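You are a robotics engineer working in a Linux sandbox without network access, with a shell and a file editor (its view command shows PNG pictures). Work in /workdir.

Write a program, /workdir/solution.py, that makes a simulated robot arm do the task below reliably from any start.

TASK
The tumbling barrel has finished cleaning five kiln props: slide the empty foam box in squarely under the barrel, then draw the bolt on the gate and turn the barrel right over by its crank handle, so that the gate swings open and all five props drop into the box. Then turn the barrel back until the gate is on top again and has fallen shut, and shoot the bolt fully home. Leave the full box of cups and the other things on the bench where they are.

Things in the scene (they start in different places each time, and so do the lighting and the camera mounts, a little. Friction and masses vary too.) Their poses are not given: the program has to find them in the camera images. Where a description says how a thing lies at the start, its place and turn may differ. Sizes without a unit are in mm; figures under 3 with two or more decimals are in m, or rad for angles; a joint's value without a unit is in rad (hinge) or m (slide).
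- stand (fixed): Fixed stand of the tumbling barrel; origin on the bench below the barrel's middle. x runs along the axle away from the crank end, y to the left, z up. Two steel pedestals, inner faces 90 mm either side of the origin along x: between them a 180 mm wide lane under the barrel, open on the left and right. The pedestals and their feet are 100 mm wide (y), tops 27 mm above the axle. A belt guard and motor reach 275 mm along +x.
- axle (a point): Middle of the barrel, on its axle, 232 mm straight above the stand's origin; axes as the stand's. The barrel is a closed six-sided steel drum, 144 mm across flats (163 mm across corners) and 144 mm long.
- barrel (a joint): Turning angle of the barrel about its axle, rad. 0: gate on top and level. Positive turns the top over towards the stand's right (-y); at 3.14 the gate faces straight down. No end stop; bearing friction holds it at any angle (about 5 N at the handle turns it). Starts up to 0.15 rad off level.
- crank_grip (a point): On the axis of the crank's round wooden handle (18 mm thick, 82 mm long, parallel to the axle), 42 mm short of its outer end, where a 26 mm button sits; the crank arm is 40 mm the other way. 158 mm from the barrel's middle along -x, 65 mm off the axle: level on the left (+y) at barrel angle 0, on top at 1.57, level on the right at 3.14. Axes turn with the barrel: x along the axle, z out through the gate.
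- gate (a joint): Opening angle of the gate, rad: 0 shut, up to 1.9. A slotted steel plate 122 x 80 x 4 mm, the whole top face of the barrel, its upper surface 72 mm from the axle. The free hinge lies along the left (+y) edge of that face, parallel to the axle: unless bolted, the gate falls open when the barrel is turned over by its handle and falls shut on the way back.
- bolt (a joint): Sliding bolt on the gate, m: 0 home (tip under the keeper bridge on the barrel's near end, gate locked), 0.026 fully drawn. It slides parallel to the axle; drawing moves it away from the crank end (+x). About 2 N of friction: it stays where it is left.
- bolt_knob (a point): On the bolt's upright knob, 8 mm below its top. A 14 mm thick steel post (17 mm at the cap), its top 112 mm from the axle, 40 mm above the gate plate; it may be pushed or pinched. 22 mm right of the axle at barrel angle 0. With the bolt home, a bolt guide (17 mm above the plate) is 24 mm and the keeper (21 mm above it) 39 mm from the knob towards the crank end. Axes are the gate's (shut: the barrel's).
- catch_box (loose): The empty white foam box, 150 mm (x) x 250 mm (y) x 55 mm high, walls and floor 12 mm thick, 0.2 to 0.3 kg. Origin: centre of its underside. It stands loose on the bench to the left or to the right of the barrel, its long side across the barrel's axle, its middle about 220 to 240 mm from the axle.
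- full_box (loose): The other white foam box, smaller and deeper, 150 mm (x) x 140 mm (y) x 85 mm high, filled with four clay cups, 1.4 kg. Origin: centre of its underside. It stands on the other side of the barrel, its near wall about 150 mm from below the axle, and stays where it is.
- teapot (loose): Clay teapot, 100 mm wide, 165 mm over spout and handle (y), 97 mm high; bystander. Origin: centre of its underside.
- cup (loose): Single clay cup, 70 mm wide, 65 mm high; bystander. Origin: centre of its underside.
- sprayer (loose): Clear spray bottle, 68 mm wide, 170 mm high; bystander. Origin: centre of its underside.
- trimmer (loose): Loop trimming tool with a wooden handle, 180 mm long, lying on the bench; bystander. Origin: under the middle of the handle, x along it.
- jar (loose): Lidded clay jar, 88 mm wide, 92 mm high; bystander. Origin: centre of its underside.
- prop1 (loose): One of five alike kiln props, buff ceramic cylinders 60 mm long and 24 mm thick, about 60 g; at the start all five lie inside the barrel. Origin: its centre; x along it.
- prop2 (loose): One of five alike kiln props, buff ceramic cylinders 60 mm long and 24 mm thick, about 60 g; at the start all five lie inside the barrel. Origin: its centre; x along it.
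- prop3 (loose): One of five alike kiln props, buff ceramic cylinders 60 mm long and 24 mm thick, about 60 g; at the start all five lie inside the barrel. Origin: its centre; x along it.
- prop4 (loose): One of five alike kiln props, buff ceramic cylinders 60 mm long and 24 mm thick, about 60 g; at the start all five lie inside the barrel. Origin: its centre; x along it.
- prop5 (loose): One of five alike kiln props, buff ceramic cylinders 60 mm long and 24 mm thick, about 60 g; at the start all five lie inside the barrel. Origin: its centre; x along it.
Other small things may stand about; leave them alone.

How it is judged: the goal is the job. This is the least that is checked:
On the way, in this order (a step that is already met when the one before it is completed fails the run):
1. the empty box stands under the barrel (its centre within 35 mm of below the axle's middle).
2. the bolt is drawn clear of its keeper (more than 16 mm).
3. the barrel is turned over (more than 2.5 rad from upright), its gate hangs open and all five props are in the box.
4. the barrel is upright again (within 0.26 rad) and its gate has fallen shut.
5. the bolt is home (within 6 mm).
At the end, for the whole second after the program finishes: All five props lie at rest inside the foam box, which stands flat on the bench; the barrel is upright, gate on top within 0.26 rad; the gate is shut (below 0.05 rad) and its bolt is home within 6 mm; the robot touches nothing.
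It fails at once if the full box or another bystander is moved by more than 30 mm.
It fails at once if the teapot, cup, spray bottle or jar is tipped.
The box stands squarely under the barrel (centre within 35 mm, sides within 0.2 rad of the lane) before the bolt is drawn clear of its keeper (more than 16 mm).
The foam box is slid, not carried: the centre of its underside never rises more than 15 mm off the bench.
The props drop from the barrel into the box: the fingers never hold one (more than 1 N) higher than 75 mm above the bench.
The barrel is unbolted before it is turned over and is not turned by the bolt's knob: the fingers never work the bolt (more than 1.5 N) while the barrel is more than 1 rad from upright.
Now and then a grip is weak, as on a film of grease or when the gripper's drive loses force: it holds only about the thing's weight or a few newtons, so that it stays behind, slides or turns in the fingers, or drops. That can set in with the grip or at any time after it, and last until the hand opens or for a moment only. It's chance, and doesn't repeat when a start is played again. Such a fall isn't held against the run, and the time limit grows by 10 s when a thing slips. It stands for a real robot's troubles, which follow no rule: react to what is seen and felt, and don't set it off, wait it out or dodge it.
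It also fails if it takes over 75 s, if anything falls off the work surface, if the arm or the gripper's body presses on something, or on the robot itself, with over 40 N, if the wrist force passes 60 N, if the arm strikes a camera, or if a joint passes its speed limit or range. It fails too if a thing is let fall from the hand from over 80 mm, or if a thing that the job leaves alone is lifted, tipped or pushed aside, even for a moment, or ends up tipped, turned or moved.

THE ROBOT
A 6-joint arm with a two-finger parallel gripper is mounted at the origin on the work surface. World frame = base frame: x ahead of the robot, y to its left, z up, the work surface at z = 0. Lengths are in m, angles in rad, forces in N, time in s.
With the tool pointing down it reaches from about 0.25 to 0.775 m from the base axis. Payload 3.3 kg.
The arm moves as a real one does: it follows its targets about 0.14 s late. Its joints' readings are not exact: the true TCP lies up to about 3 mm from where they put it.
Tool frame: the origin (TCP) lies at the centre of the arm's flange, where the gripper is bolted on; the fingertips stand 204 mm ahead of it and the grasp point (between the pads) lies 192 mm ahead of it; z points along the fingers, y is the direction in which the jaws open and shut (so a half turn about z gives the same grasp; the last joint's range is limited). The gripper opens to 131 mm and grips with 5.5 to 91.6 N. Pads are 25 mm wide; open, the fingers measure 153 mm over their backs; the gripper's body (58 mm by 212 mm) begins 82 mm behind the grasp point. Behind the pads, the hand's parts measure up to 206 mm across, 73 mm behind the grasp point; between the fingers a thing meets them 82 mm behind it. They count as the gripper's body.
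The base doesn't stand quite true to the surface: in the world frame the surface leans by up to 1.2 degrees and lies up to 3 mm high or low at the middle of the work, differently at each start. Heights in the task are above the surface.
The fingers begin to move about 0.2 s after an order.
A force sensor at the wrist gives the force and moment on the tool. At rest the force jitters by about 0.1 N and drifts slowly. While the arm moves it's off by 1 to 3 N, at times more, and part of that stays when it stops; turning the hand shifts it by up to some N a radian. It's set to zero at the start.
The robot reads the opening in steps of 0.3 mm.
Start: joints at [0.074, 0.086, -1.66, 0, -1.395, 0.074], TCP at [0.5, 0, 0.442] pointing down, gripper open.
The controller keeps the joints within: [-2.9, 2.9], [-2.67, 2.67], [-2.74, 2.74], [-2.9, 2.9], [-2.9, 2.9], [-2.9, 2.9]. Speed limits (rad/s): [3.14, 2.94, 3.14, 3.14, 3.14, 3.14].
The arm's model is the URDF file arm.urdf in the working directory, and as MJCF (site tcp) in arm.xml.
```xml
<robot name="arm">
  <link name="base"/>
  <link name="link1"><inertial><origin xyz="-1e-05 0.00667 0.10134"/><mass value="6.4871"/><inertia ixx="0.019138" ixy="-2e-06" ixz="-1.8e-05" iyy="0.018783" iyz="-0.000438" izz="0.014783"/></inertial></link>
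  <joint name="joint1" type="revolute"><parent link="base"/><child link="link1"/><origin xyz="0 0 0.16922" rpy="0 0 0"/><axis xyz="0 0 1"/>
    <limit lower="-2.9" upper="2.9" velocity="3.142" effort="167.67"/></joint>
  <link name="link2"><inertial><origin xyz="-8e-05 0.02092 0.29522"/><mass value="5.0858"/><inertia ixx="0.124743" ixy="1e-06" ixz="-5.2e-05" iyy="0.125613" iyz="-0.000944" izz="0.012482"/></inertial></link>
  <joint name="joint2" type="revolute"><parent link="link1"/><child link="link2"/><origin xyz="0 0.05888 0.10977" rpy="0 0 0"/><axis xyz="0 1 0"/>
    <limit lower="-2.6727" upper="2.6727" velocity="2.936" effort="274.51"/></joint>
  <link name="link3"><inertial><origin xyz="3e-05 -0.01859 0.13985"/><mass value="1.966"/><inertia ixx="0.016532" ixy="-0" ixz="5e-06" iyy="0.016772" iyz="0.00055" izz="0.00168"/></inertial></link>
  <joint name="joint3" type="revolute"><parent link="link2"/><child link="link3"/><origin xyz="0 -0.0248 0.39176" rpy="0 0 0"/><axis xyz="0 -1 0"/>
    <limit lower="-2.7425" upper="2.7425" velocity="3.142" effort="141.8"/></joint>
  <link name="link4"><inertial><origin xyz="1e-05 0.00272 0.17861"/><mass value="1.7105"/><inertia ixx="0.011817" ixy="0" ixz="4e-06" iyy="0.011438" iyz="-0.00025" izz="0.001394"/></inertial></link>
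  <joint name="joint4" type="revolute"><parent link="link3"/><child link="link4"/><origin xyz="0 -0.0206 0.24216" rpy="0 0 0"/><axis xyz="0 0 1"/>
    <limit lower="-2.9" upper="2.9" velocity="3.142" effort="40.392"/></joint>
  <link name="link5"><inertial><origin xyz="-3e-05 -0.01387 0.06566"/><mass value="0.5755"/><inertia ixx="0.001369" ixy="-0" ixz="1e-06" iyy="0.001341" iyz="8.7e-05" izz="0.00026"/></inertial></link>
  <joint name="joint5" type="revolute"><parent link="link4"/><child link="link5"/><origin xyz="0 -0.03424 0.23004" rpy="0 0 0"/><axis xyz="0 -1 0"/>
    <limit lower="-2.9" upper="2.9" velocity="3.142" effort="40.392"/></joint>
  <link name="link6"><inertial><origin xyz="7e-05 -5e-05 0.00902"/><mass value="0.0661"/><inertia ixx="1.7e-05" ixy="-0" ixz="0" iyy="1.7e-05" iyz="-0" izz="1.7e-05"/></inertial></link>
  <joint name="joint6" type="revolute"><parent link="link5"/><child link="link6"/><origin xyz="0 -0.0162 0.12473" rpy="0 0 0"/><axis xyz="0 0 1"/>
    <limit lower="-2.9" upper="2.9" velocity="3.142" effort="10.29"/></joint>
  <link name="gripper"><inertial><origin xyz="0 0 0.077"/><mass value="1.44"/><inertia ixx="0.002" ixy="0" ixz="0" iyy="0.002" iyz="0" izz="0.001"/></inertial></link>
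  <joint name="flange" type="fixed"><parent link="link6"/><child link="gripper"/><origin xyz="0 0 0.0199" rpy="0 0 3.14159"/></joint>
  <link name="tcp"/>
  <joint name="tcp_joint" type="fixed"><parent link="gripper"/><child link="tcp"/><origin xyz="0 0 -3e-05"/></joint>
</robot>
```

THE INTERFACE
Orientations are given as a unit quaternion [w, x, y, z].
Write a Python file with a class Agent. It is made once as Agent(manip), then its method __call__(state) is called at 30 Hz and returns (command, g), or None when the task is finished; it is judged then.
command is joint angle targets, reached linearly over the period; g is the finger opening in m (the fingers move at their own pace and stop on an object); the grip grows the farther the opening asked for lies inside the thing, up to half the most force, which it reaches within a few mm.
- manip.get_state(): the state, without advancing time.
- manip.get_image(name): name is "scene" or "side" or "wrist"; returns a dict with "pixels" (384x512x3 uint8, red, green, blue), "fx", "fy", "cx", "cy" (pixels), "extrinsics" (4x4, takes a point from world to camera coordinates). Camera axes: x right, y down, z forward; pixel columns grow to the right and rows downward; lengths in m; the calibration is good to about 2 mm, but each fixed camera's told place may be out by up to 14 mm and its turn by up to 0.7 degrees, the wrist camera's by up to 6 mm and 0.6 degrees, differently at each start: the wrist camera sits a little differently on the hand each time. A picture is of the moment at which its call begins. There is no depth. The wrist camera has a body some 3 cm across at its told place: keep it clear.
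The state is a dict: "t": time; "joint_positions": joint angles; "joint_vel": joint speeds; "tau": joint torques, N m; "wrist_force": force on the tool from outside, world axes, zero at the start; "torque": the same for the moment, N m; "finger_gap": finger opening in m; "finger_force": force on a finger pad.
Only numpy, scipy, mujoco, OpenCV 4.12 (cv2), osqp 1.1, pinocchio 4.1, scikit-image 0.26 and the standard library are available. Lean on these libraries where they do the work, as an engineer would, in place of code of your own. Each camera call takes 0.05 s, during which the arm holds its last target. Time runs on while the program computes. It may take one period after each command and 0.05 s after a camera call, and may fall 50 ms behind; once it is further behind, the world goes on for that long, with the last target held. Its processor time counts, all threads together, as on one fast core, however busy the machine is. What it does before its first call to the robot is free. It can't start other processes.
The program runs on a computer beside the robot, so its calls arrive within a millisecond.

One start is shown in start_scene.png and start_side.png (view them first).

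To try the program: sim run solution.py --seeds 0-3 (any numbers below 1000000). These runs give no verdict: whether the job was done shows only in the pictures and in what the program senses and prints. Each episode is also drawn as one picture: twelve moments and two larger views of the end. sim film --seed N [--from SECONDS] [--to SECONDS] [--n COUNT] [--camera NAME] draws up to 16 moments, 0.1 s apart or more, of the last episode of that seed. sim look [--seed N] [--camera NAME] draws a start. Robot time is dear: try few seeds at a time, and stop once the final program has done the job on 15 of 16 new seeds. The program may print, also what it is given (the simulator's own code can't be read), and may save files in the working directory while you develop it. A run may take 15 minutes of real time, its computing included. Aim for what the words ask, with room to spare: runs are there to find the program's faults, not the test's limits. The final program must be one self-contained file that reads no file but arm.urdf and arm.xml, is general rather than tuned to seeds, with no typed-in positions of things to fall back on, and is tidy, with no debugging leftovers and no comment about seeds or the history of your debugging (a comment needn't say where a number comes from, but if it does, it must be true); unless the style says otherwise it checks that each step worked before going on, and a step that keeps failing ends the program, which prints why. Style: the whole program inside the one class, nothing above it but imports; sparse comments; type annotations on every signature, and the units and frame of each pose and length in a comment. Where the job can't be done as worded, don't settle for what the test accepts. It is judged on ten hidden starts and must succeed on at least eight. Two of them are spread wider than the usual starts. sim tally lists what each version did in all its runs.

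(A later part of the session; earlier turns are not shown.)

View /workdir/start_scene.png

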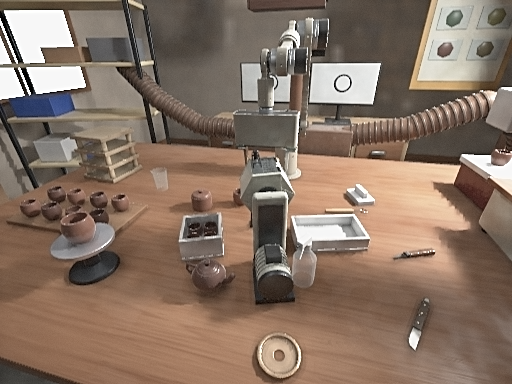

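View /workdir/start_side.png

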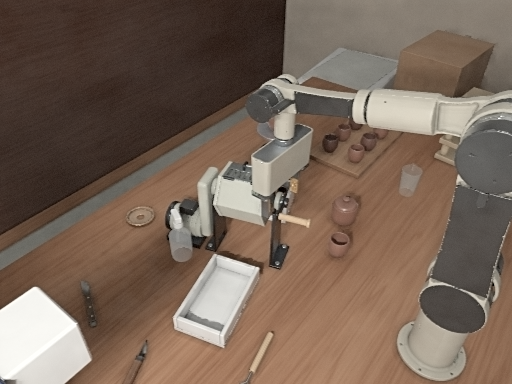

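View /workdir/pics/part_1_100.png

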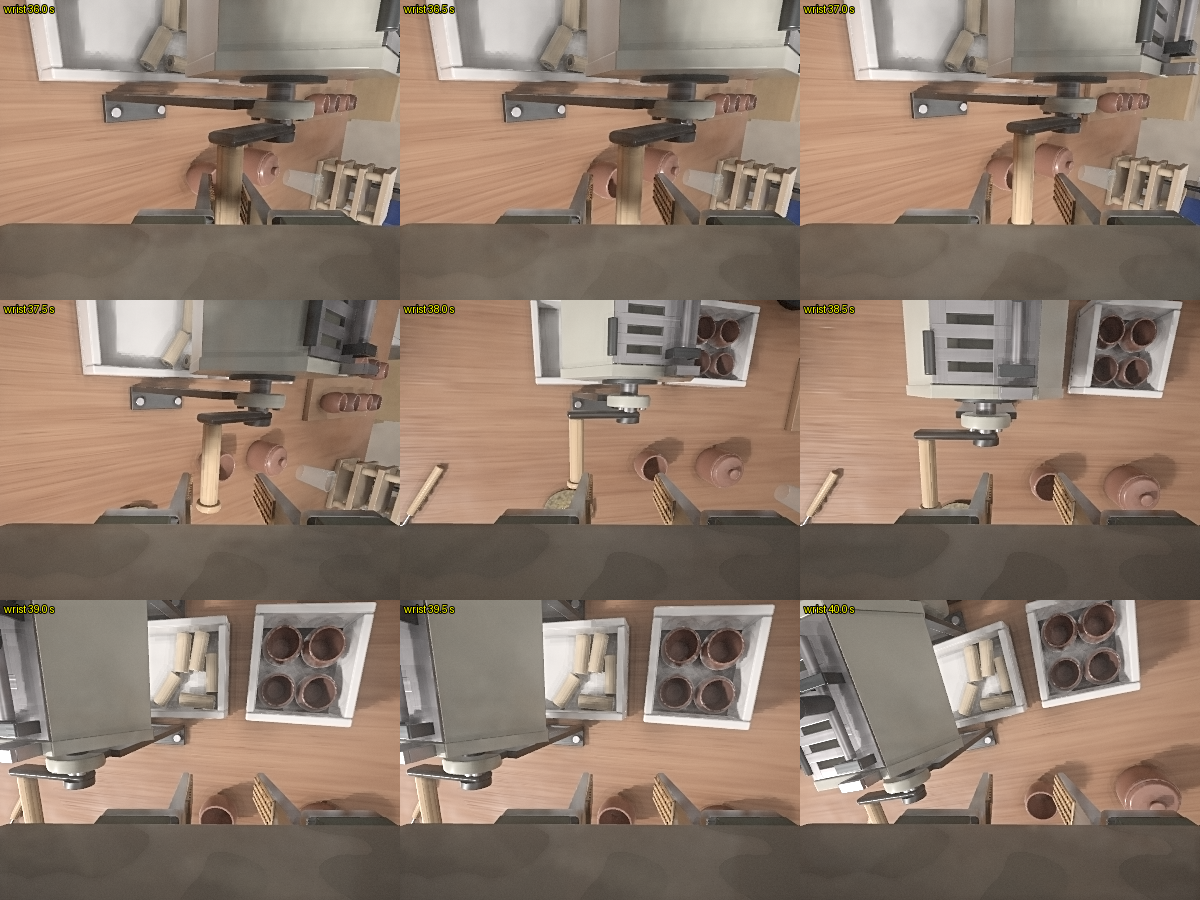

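```bash
cd /workdir && cat > dev/sheet.py <<'E'
import sys,glob,subprocess,re,cv2,numpy as np,os
rows=[]
for a in sys.argv[1:]:
    s,t=a.split(':'); t=float(t)
    out=subprocess.run(f"sim film --seed {s} --camera wrist --from {t-7.0:.1f} --to {t-6.1:.1f} --n 4",shell=True,capture_output=True,text=True).stdout
    im=cv2.imread(re.search(r'/\S+png',out).group(0))
    f=cv2.imread(max(glob.glob(f'pics/film_*_{s}.png'),key=os.path.getmtime))
    h,w=im.shape[:2]
    cols=2 if h/w>0.6 else (3 if h/w>0.4 else 4); tw=w//cols; th=tw*3//4
    k=2; tile=im[(k//cols)*th:(k//cols+1)*th,(k%cols)*tw:(k%cols+1)*tw]
    tile=cv2.resize(tile[:th//2,tw//4:tw*3//4],(600,450),interpolation=cv2.INTER_CUBIC)
    row=np.hstack([tile,f[675:1125]]); cv2.putText(row,s,(5,440),0,1,(0,255,255),2); rows.append(row)
cv2.imwrite('pics/sheet.png',np.vstack(rows))
E
python dev/sheet.py 100:45.8 101:45.5 102:45.4 103:46.3
```

View /workdir/pics/sheet.png

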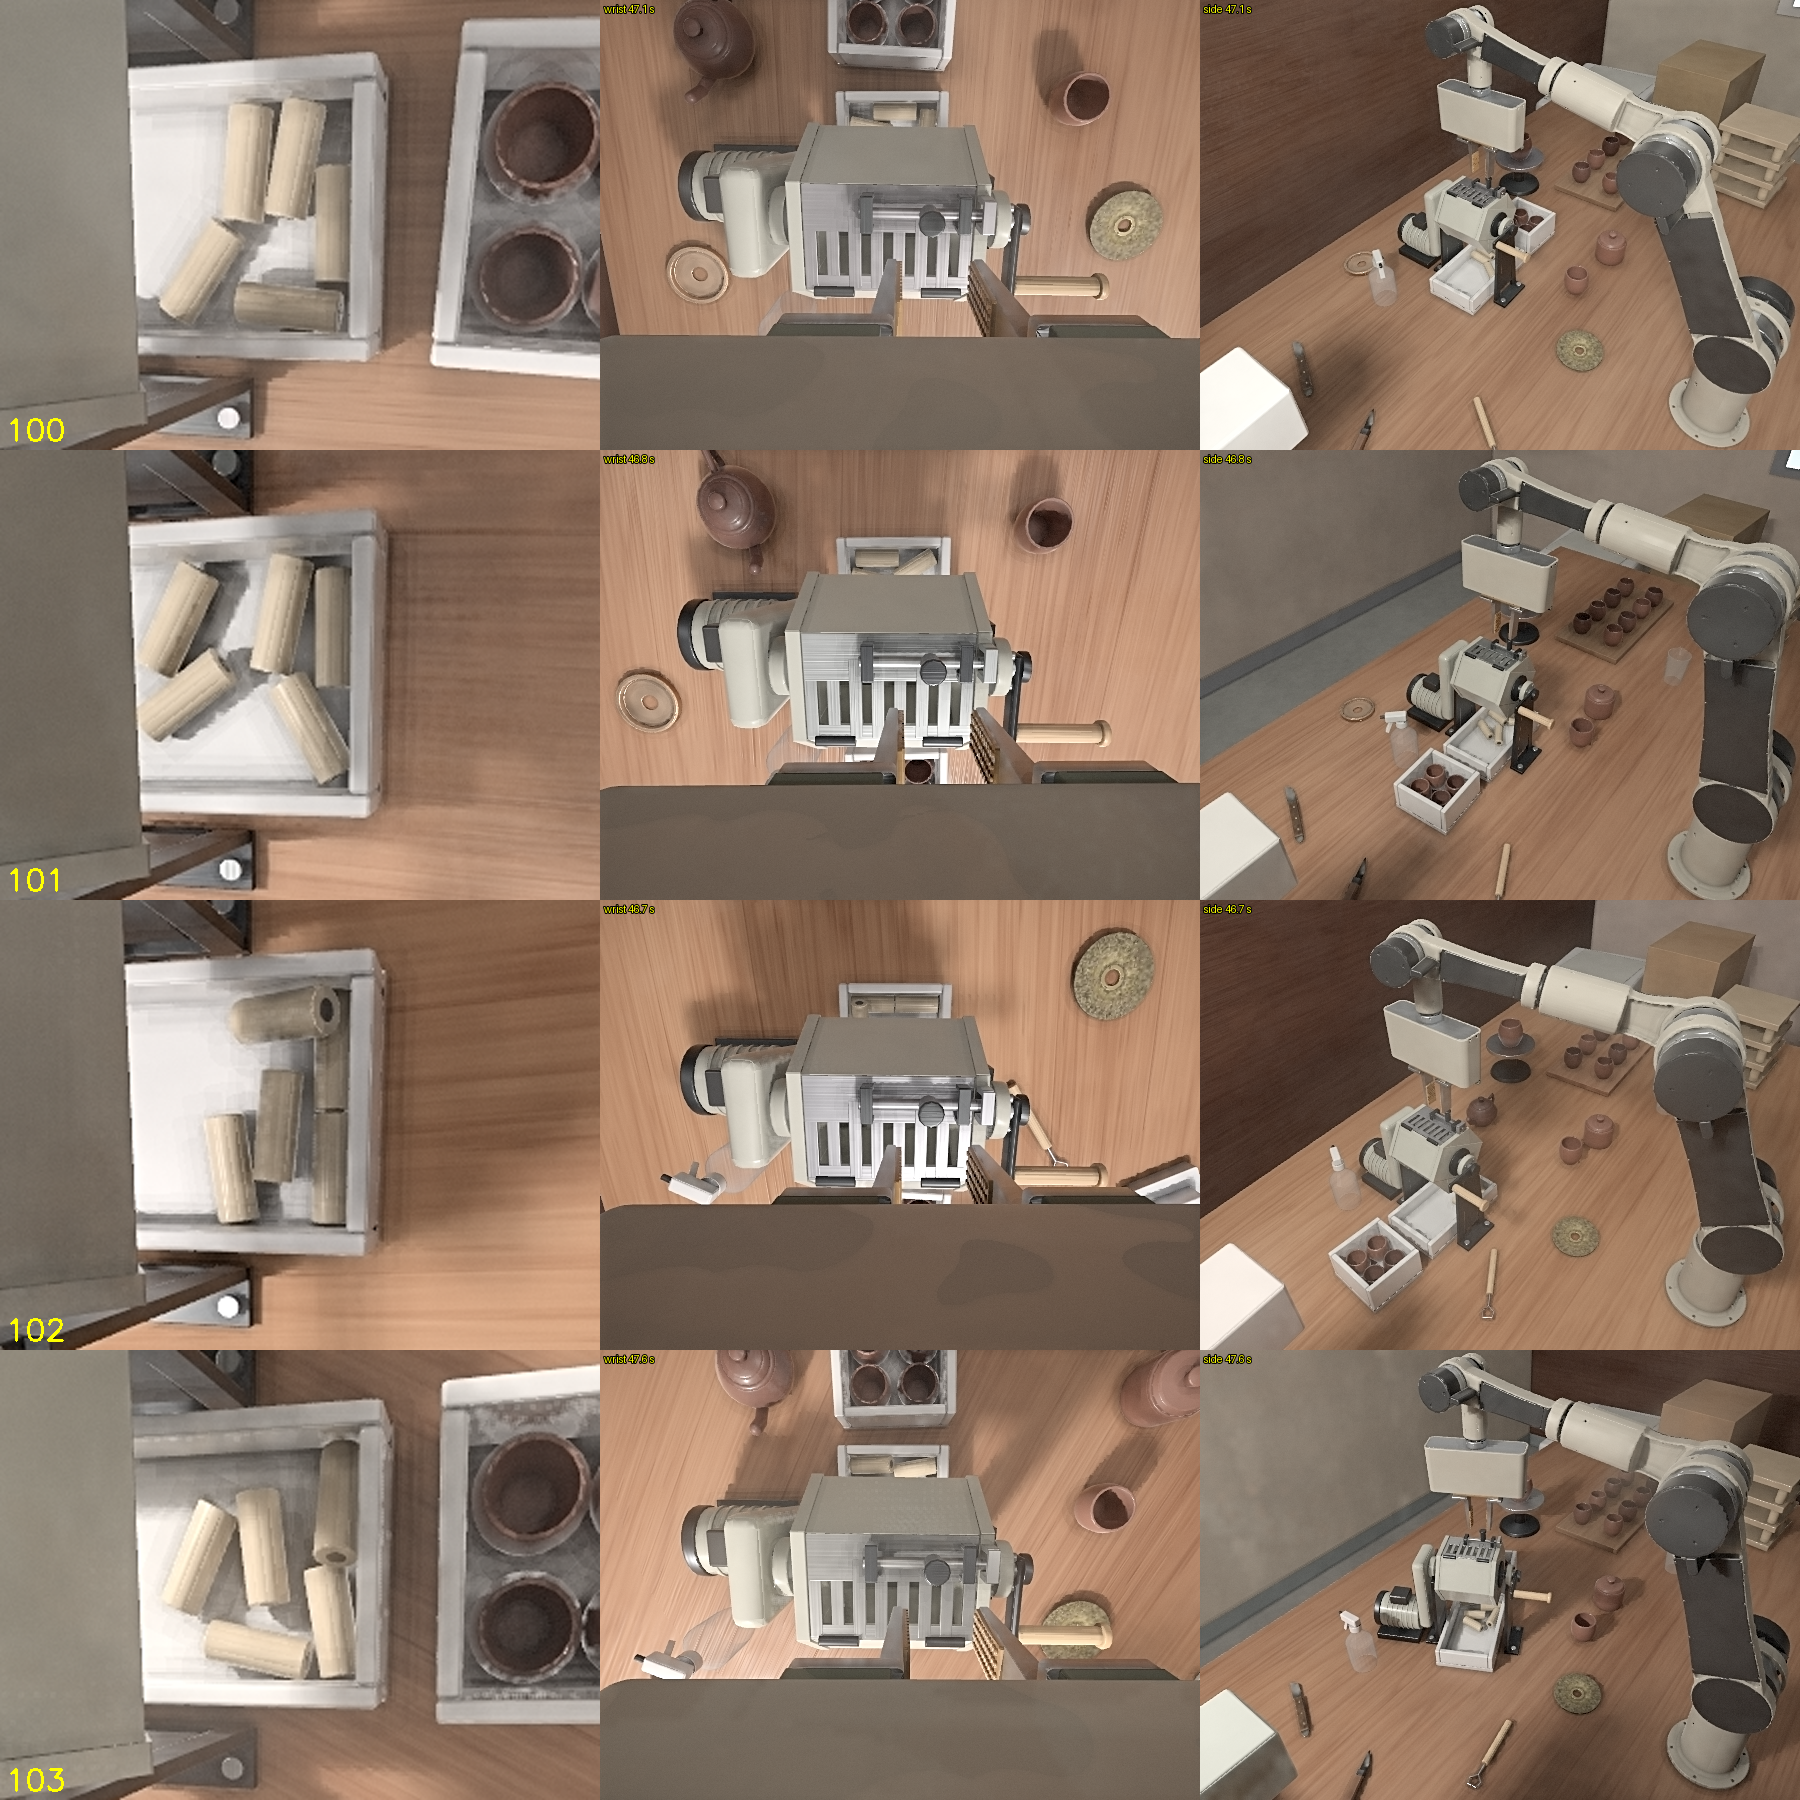

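```bash
cd /workdir && sim run solution.py --seeds 104-107 | tee /tmp/o.txt; python dev/sheet.py $(awk '/^seed [0-9]+: /{s=$2} /(Done|Stopped) at/{print s $3}' /tmp/o.txt)
```

View /workdir/pics/sheet.png

```text
seed 104: ran (47.44 s, 1.82 s of it while the program computed)
  peaks (forces smoothed over 0.04 s; joint_speed as a share of its limit): {'wrist_N': 10.37, 'joint_speed': 0.59}
  printed:
    Done at 46.1 s.
seed 105: ran (46.87 s, 1.72 s of it while the program computed)
  peaks (forces smoothed over 0.04 s; joint_speed as a share of its limit): {'wrist_N': 10.44, 'joint_speed': 0.58}
  printed:
    Done at 45.5 s.
seed 106: ran (48.08 s, 1.49 s of it while the program computed)
  peaks (forces smoothed over 0.04 s; joint_speed as a share of its limit): {'wrist_N': 12.1, 'joint_speed': 0.59}
  printed:
    Done at 46.7 s.
seed 107: ran (46.87 s, 1.45 s of it while the program computed)
  peaks (forces smoothed over 0.04 s; joint_speed as a share of its limit): {'wrist_N': 11.45, 'joint_speed': 0.58}
  printed:
    Done at 45.5 s.
seed 104 drawn, picture: /workdir/pics/film_32_104.png
seed 105 drawn, picture: /workdir/pics/film_32_105.png
seed 106 drawn, picture: /workdir/pics/film_32_106.png
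seed 107 drawn, picture: /workdir/pics/film_32_107.png
4 run
```

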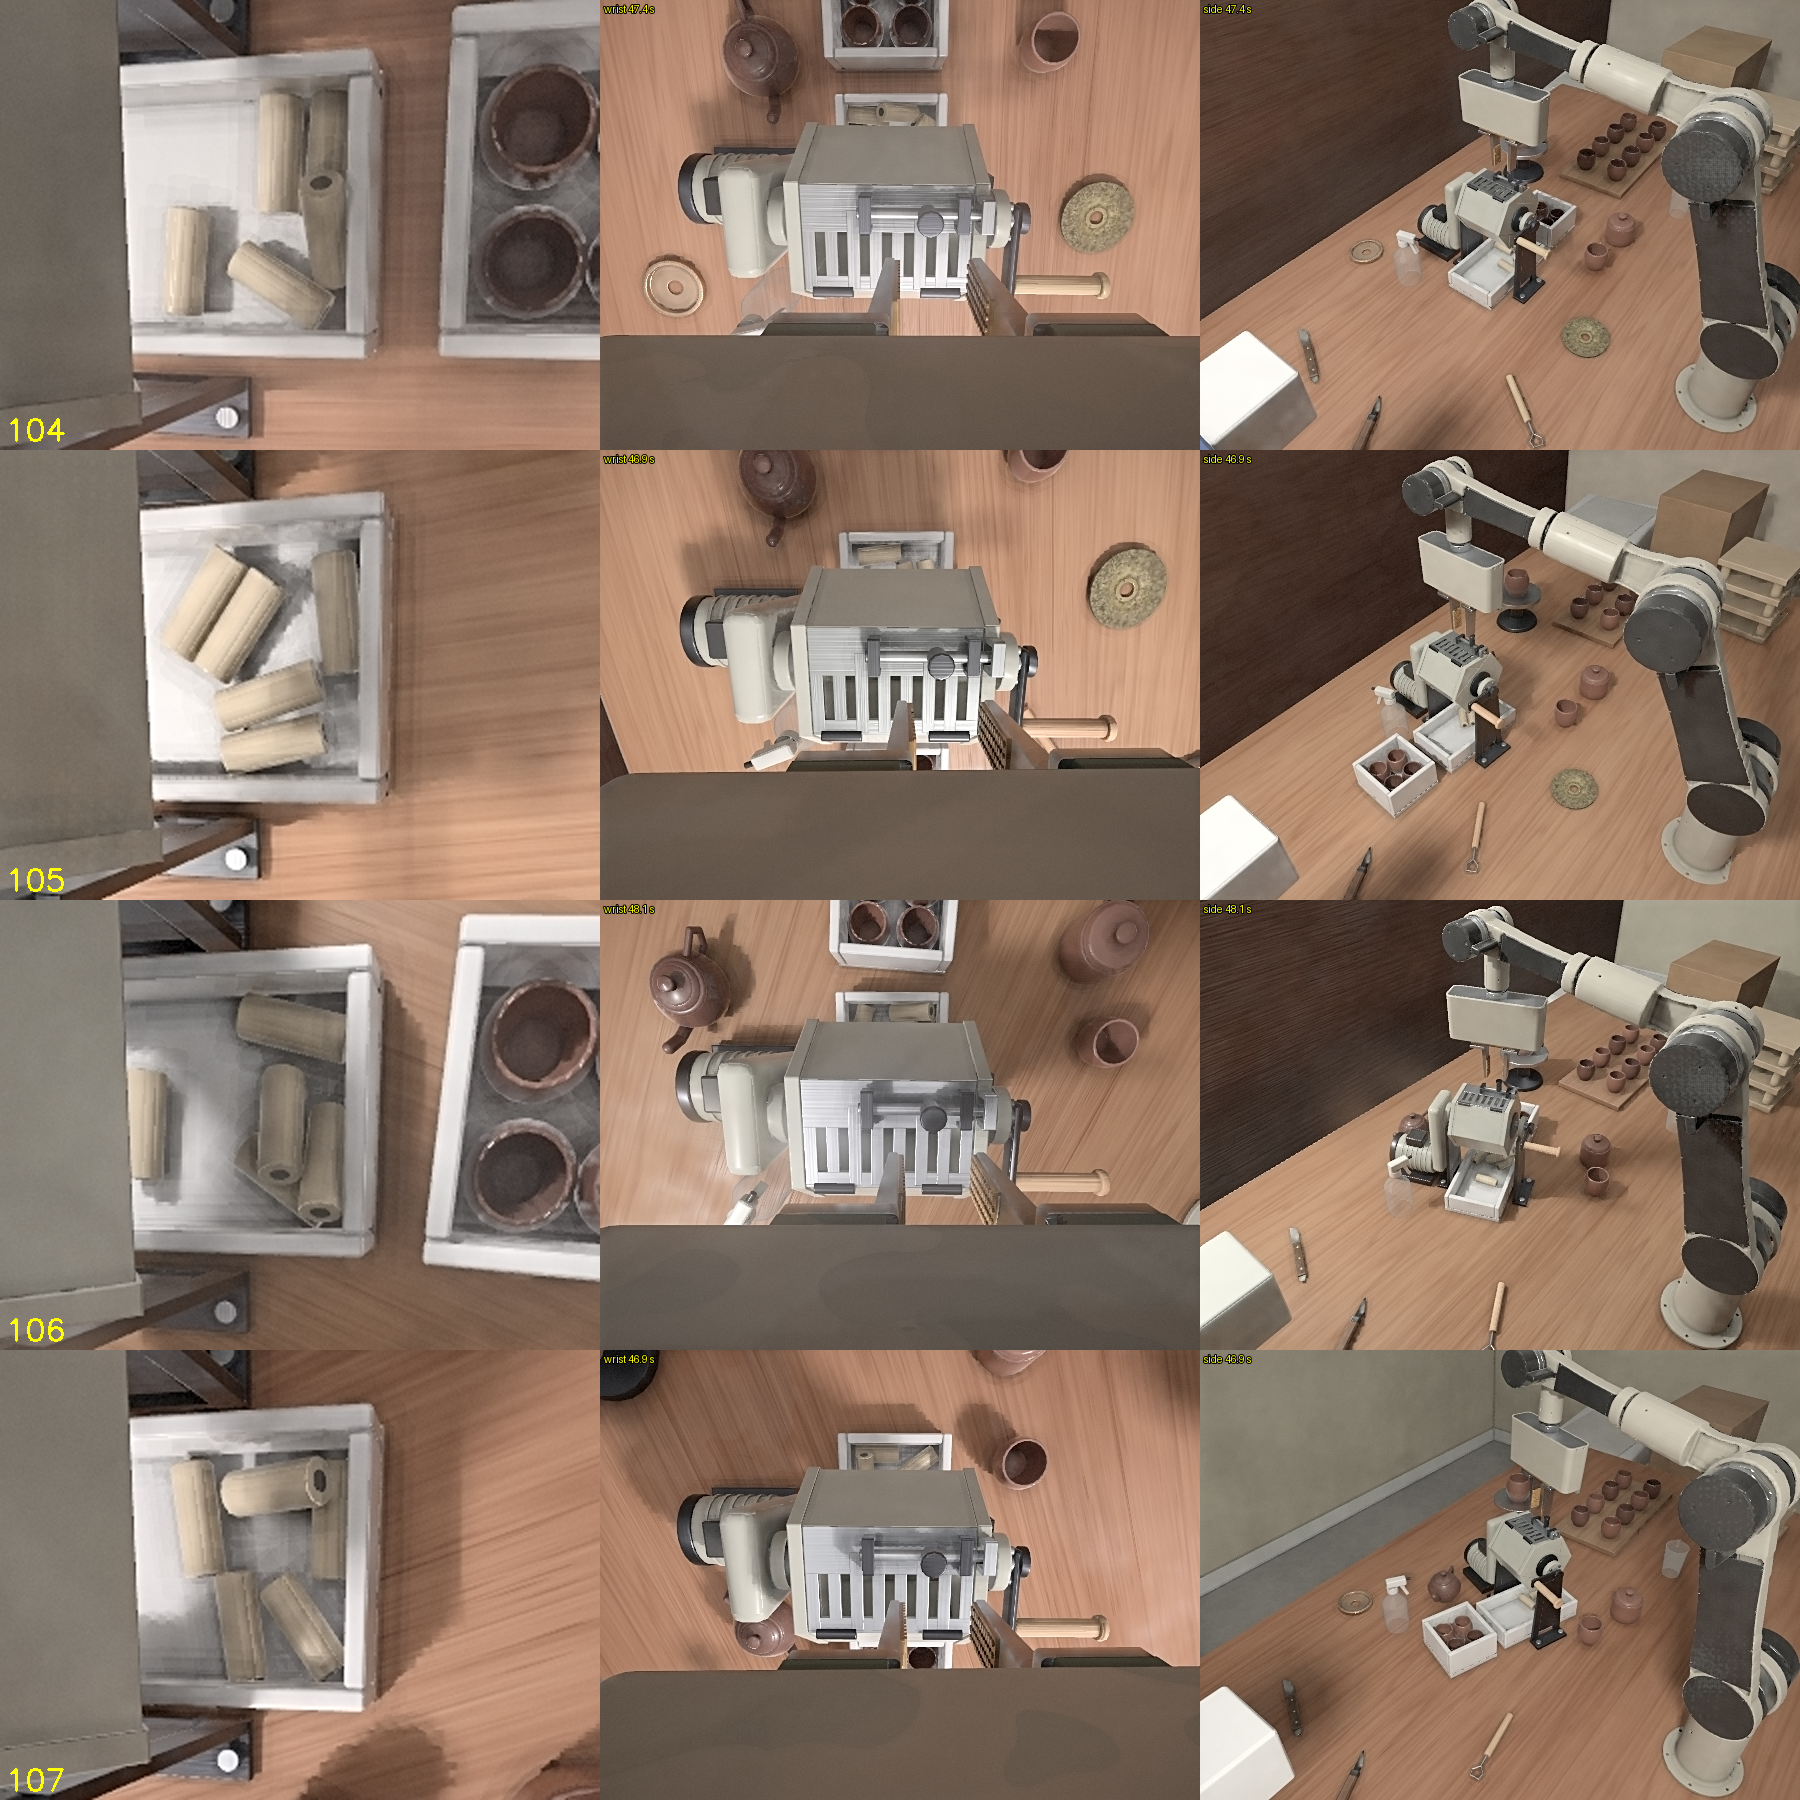

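```bash
cd /workdir && sim run solution.py --seeds 108-111 | tee /tmp/o.txt; python dev/sheet.py $(awk '/^seed [0-9]+: /{s=$2} /(Done|Stopped) at/{print s $3}' /tmp/o.txt)
```

View /workdir/pics/sheet.png

```text
seed 108: ran (47.06 s, 1.57 s of it while the program computed)
  peaks (forces smoothed over 0.04 s; joint_speed as a share of its limit): {'wrist_N': 12.06, 'joint_speed': 0.58}
  printed:
    Done at 45.7 s.
seed 109: ran (46.76 s, 1.44 s of it while the program computed)
  peaks (forces smoothed over 0.04 s; joint_speed as a share of its limit): {'wrist_N': 9.83, 'joint_speed': 0.59}
  printed:
    Done at 45.4 s.
seed 110: ran (46.85 s, 1.53 s of it while the program computed)
  peaks (forces smoothed over 0.04 s; joint_speed as a share of its limit): {'wrist_N': 11.55, 'joint_speed': 0.58}
  printed:
    Done at 45.5 s.
seed 111: ran (47.38 s, 1.43 s of it while the program computed)
  peaks (forces smoothed over 0.04 s; joint_speed as a share of its limit): {'wrist_N': 11.51, 'joint_speed': 0.58}
  printed:
    Done at 46.0 s.
seed 108 drawn, picture: /workdir/pics/film_36_108.png
seed 109 drawn, picture: /workdir/pics/film_36_109.png
seed 110 drawn, picture: /workdir/pics/film_36_110.png
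seed 111 drawn, picture: /workdir/pics/film_36_111.png
4 run
```

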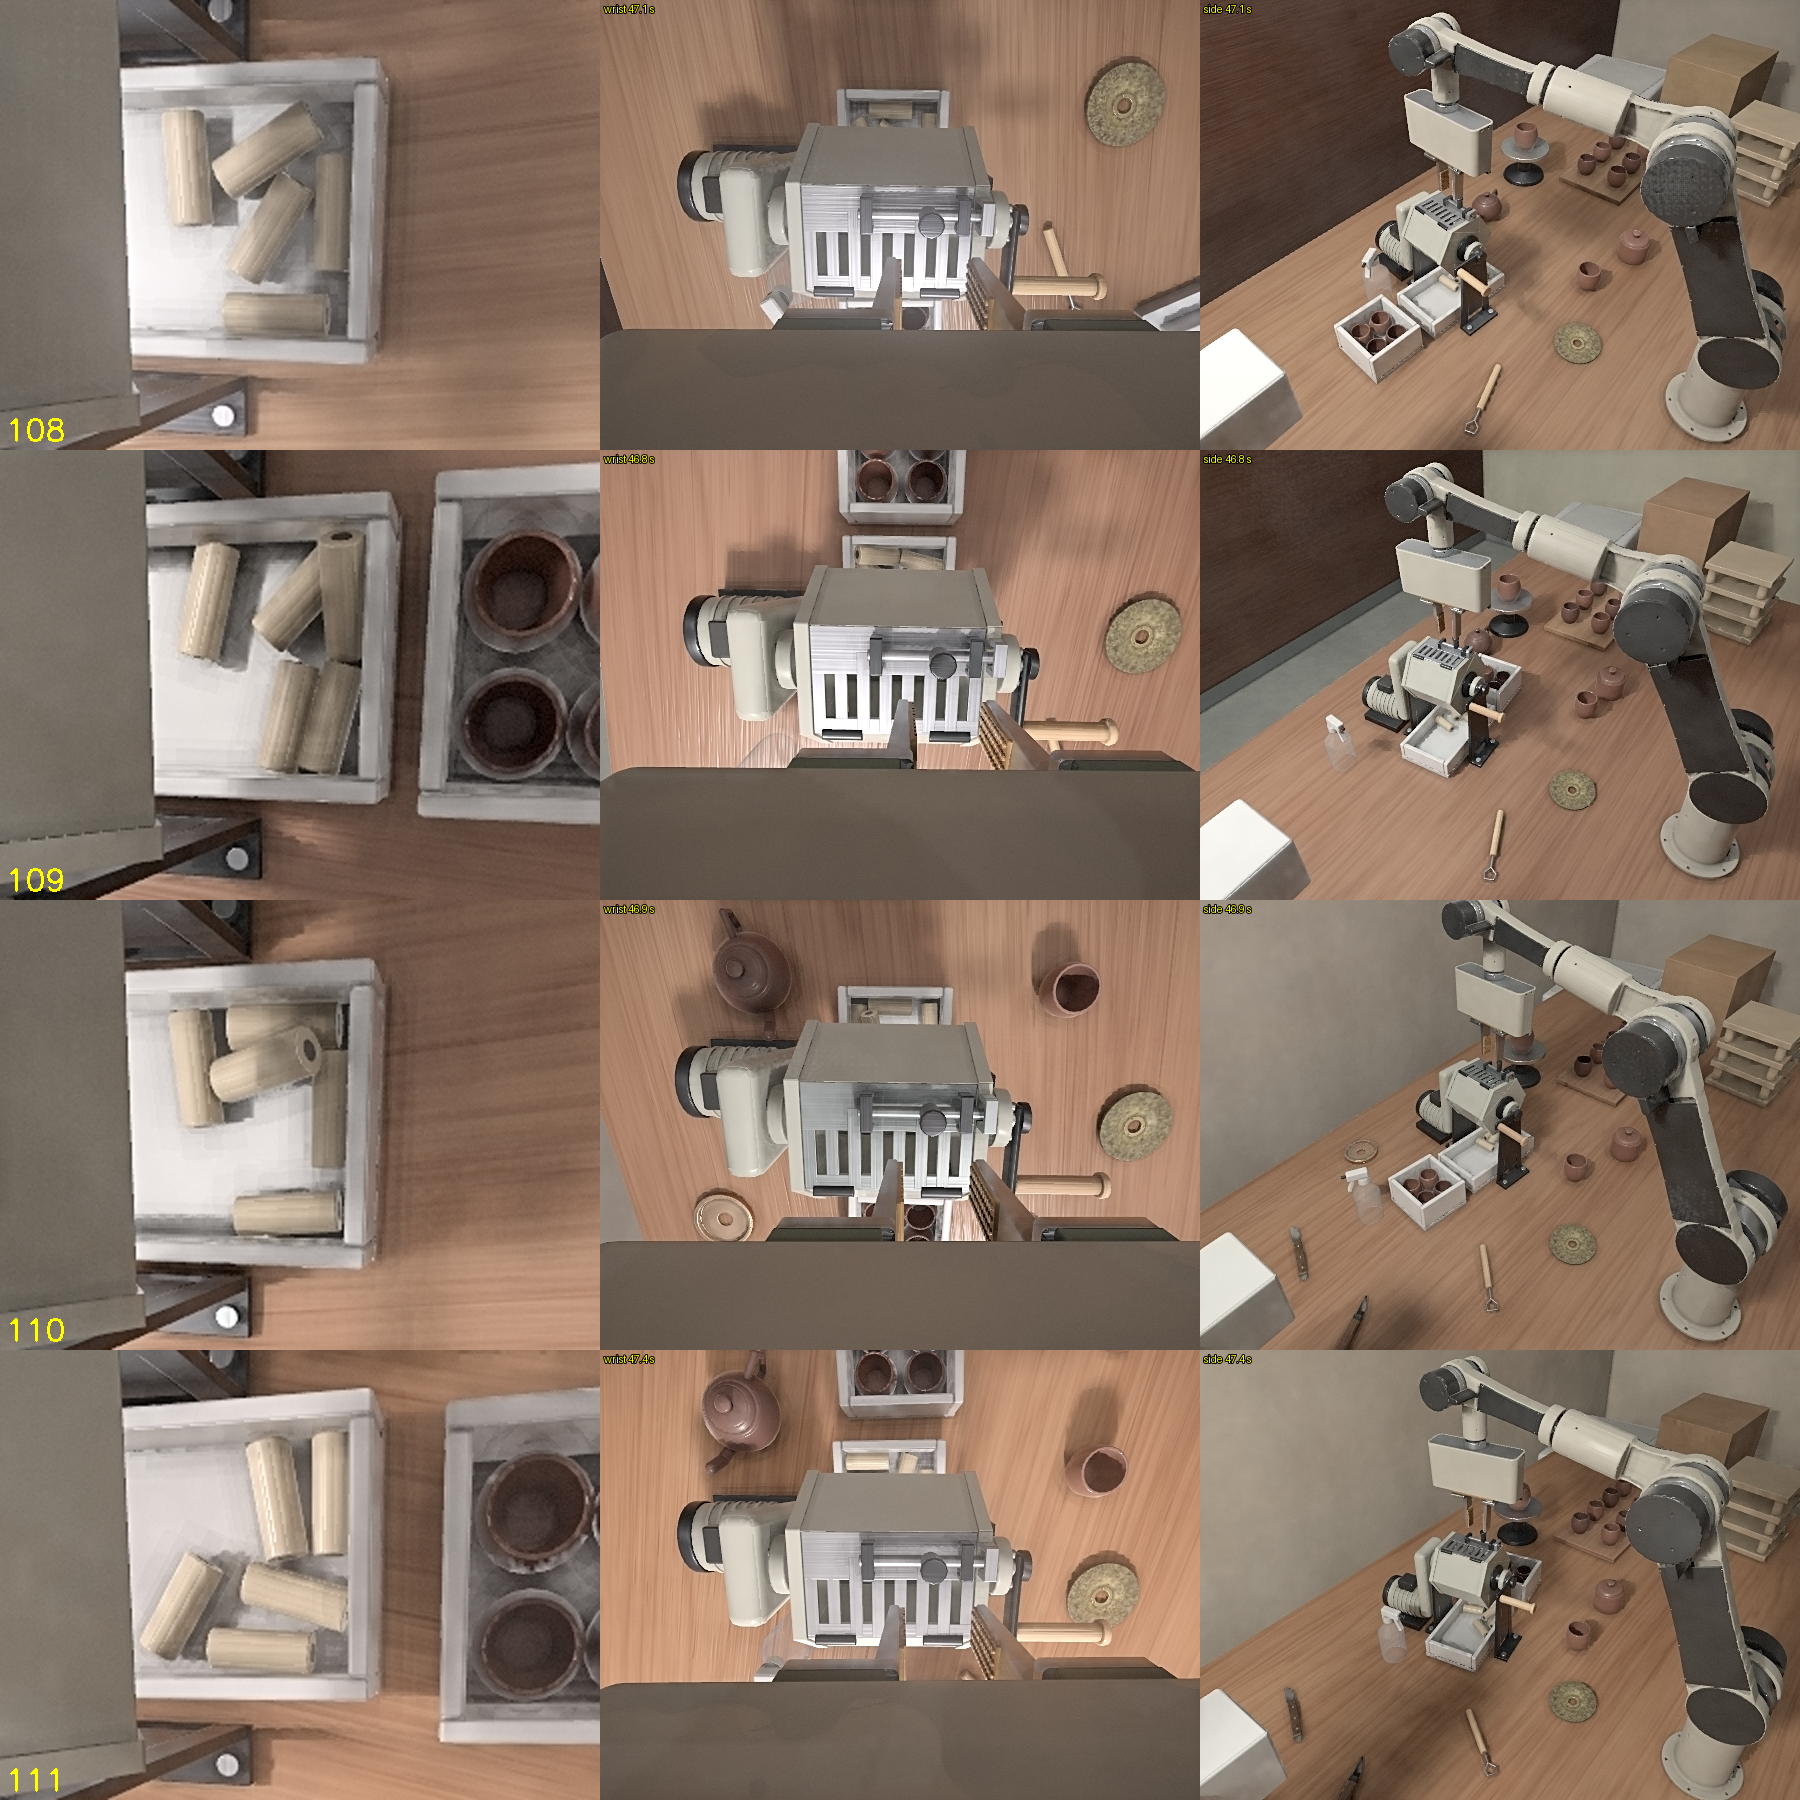

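```bash
cd /workdir && sim run solution.py --seeds 112-115 | tee /tmp/o.txt; python dev/sheet.py $(awk '/^seed [0-9]+: /{s=$2} /(Done|Stopped) at/{print s $3}' /tmp/o.txt)
```

View /workdir/pics/sheet.png

```text
seed 112: ran (47.25 s, 1.73 s of it while the program computed)
  peaks (forces smoothed over 0.04 s; joint_speed as a share of its limit): {'wrist_N': 13.2, 'joint_speed': 0.58}
  printed:
    Done at 45.9 s.
seed 113: ran (46.99 s, 1.51 s of it while the program computed)
  peaks (forces smoothed over 0.04 s; joint_speed as a share of its limit): {'wrist_N': 13.0, 'joint_speed': 0.59}
  printed:
    Done at 45.6 s.
seed 114: ran (47.9 s, 1.42 s of it while the program computed)
  peaks (forces smoothed over 0.04 s; joint_speed as a share of its limit): {'wrist_N': 9.54, 'joint_speed': 0.59}
  printed:
    Done at 46.5 s.
seed 115: ran (46.78 s, 1.47 s of it while the program computed)
  peaks (forces smoothed over 0.04 s; joint_speed as a share of its limit): {'wrist_N': 9.09, 'joint_speed': 0.59}
  printed:
    Done at 45.4 s.
seed 112 drawn, picture: /workdir/pics/film_40_112.png
seed 113 drawn, picture: /workdir/pics/film_40_113.png
seed 114 drawn, picture: /workdir/pics/film_40_114.png
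seed 115 drawn, picture: /workdir/pics/film_40_115.png
4 run
```

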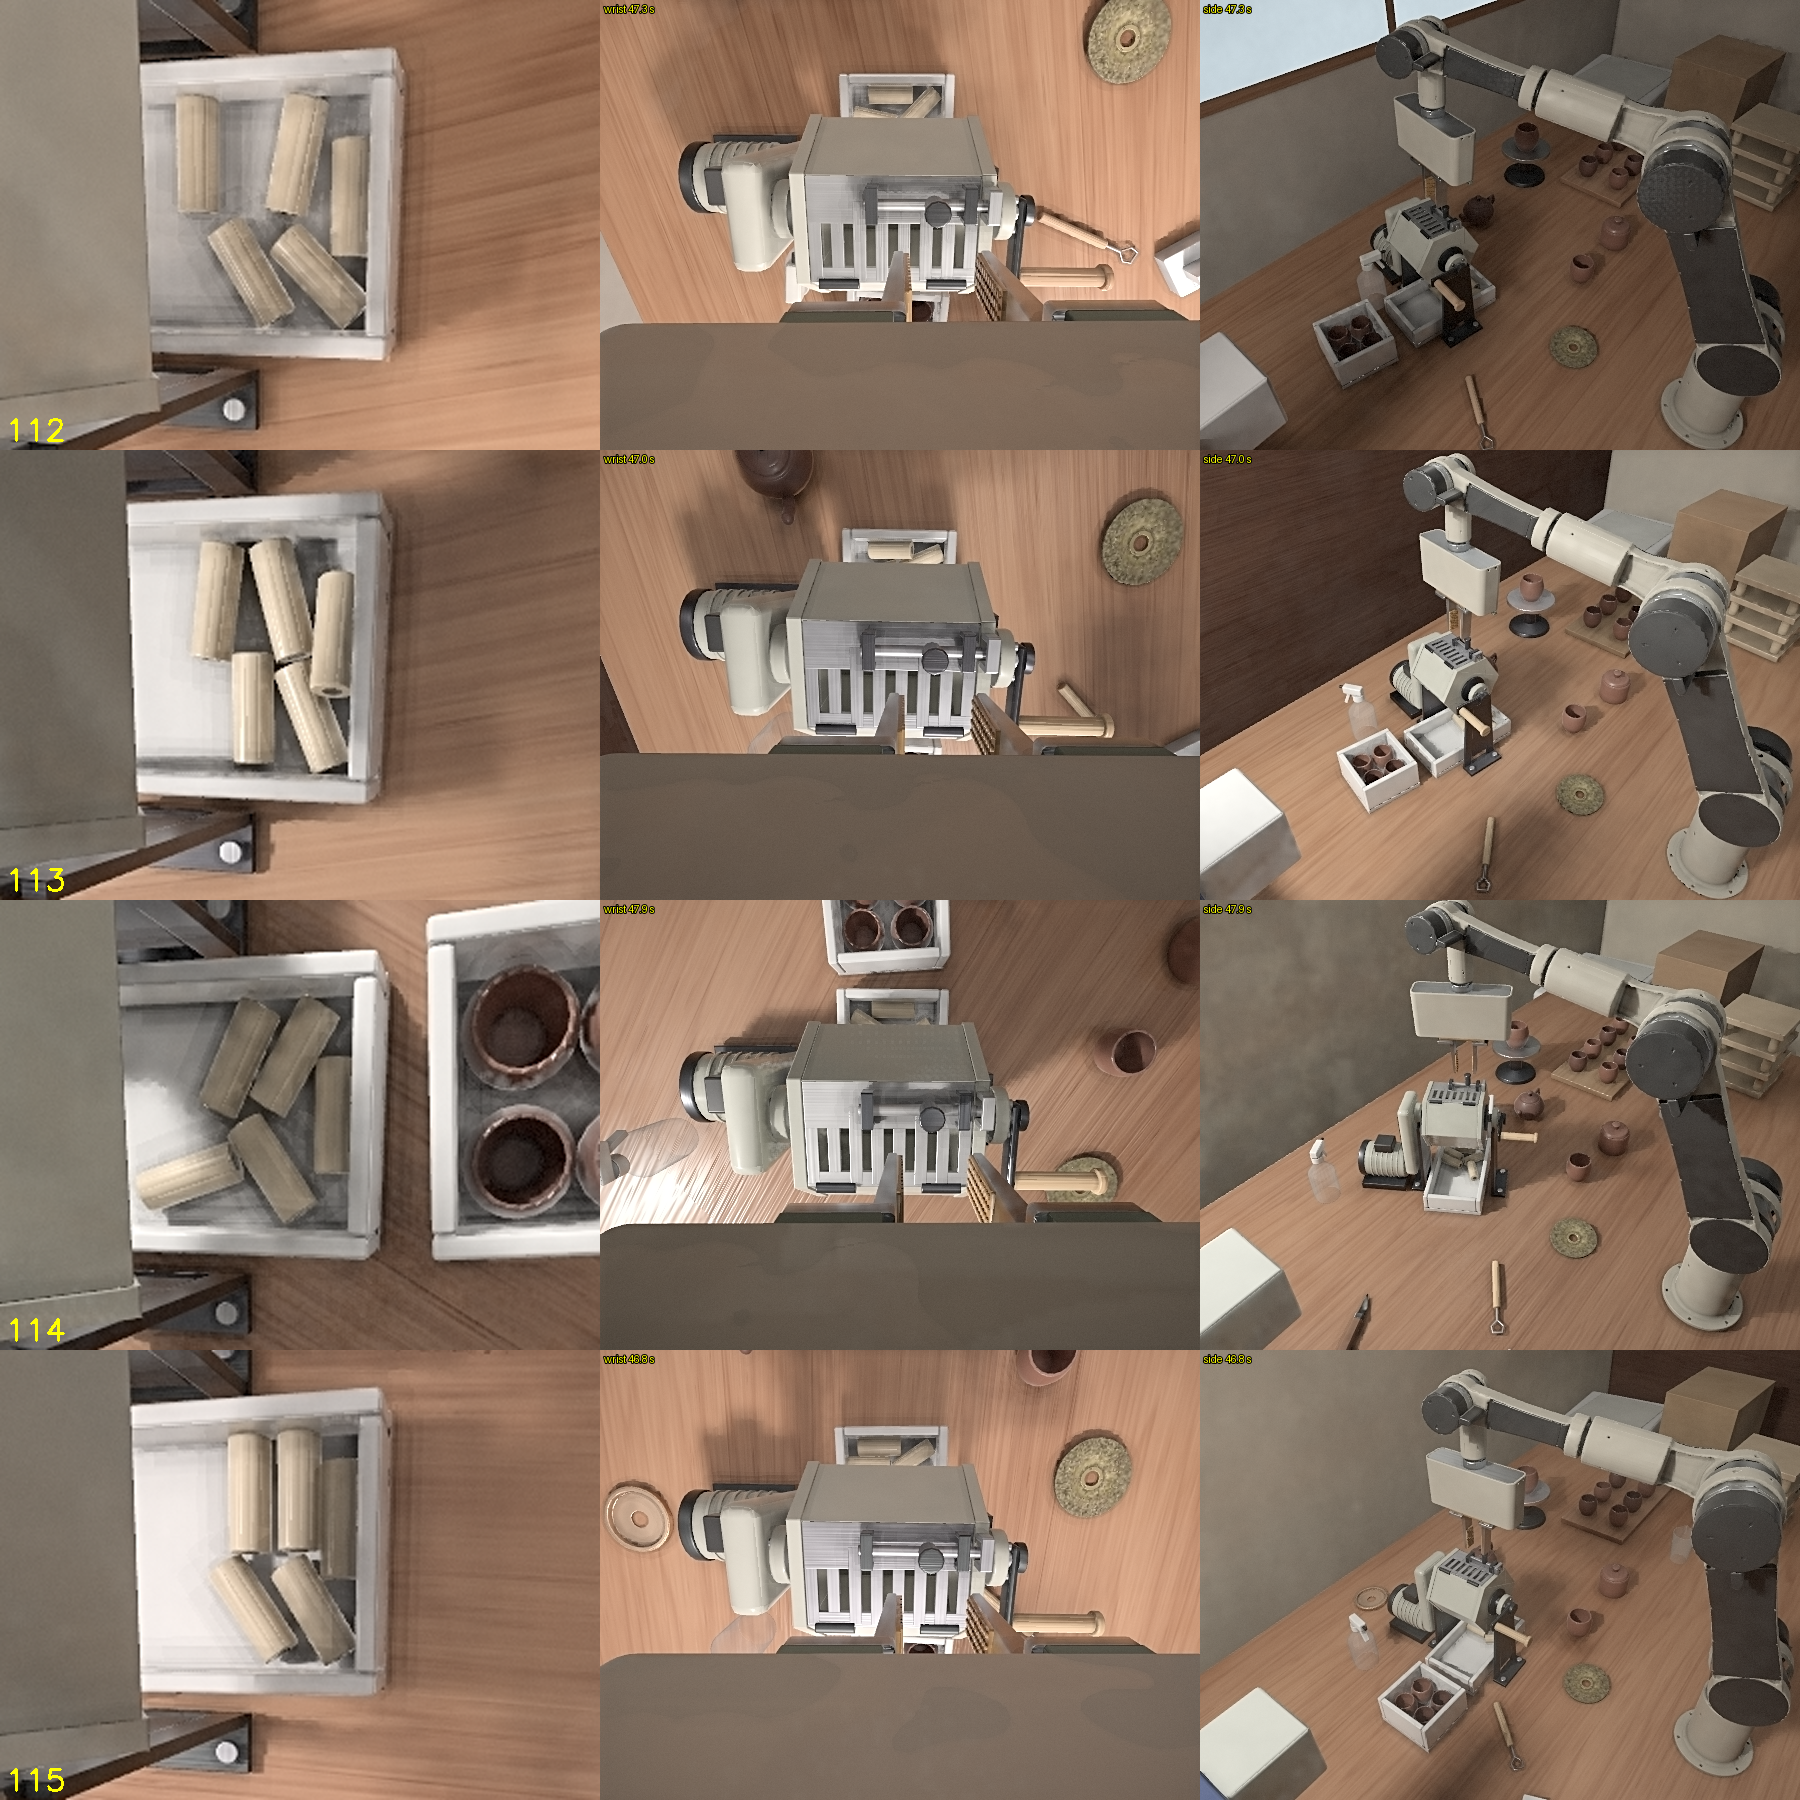

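```bash
cd /workdir && sim tally; grep -n -i -E "seed|debug|todo|open\(" solution.py; wc -l solution.py
```

```text
version 1, dev/probe0.py: 1 runs, on seeds 0; peak wrist force 0 N, highest fall 0 mm, largest shift of a thing to be left alone 0 mm
version 2, dev/probe1.py: 4 runs, on seeds 0-3; peak wrist force 2 N, highest fall 0 mm, largest shift of a thing to be left alone 0 mm
version 3, dev/logged.py: 1 runs, on seeds 0; peak wrist force 18 N, highest fall 0 mm, largest shift of a thing to be left alone 0 mm
version 4, dev/logged.py: 1 runs, on seeds 0; peak wrist force 40 N, highest fall 104 mm, largest shift of a thing to be left alone 0 mm
version 5, dev/logged.py: 3 runs, on seeds 1-3; peak wrist force 19 N, highest fall 116 mm, largest shift of a thing to be left alone 0 mm
version 6, dev/logged.py: 6 runs, on seeds 4-9; peak wrist force 12 N, highest fall 118 mm, largest shift of a thing to be left alone 0 mm
version 7, dev/logged.py: 1 runs, on seeds 10; peak wrist force 10 N, highest fall 100 mm, largest shift of a thing to be left alone 0 mm
version 8, dev/logged.py: 1 runs, on seeds 11; peak wrist force 11 N, highest fall 87 mm, largest shift of a thing to be left alone 0 mm
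version 9, dev/logged.py: 6 runs, on seeds 20-25; peak wrist force 12 N, highest fall 122 mm, largest shift of a thing to be left alone 0 mm
version 10, solution.py as it stands: 16 runs, on seeds 100-115; peak wrist force 13 N, highest fall 116 mm, largest shift of a thing to be left alone 0 mm
832 solution.py
```

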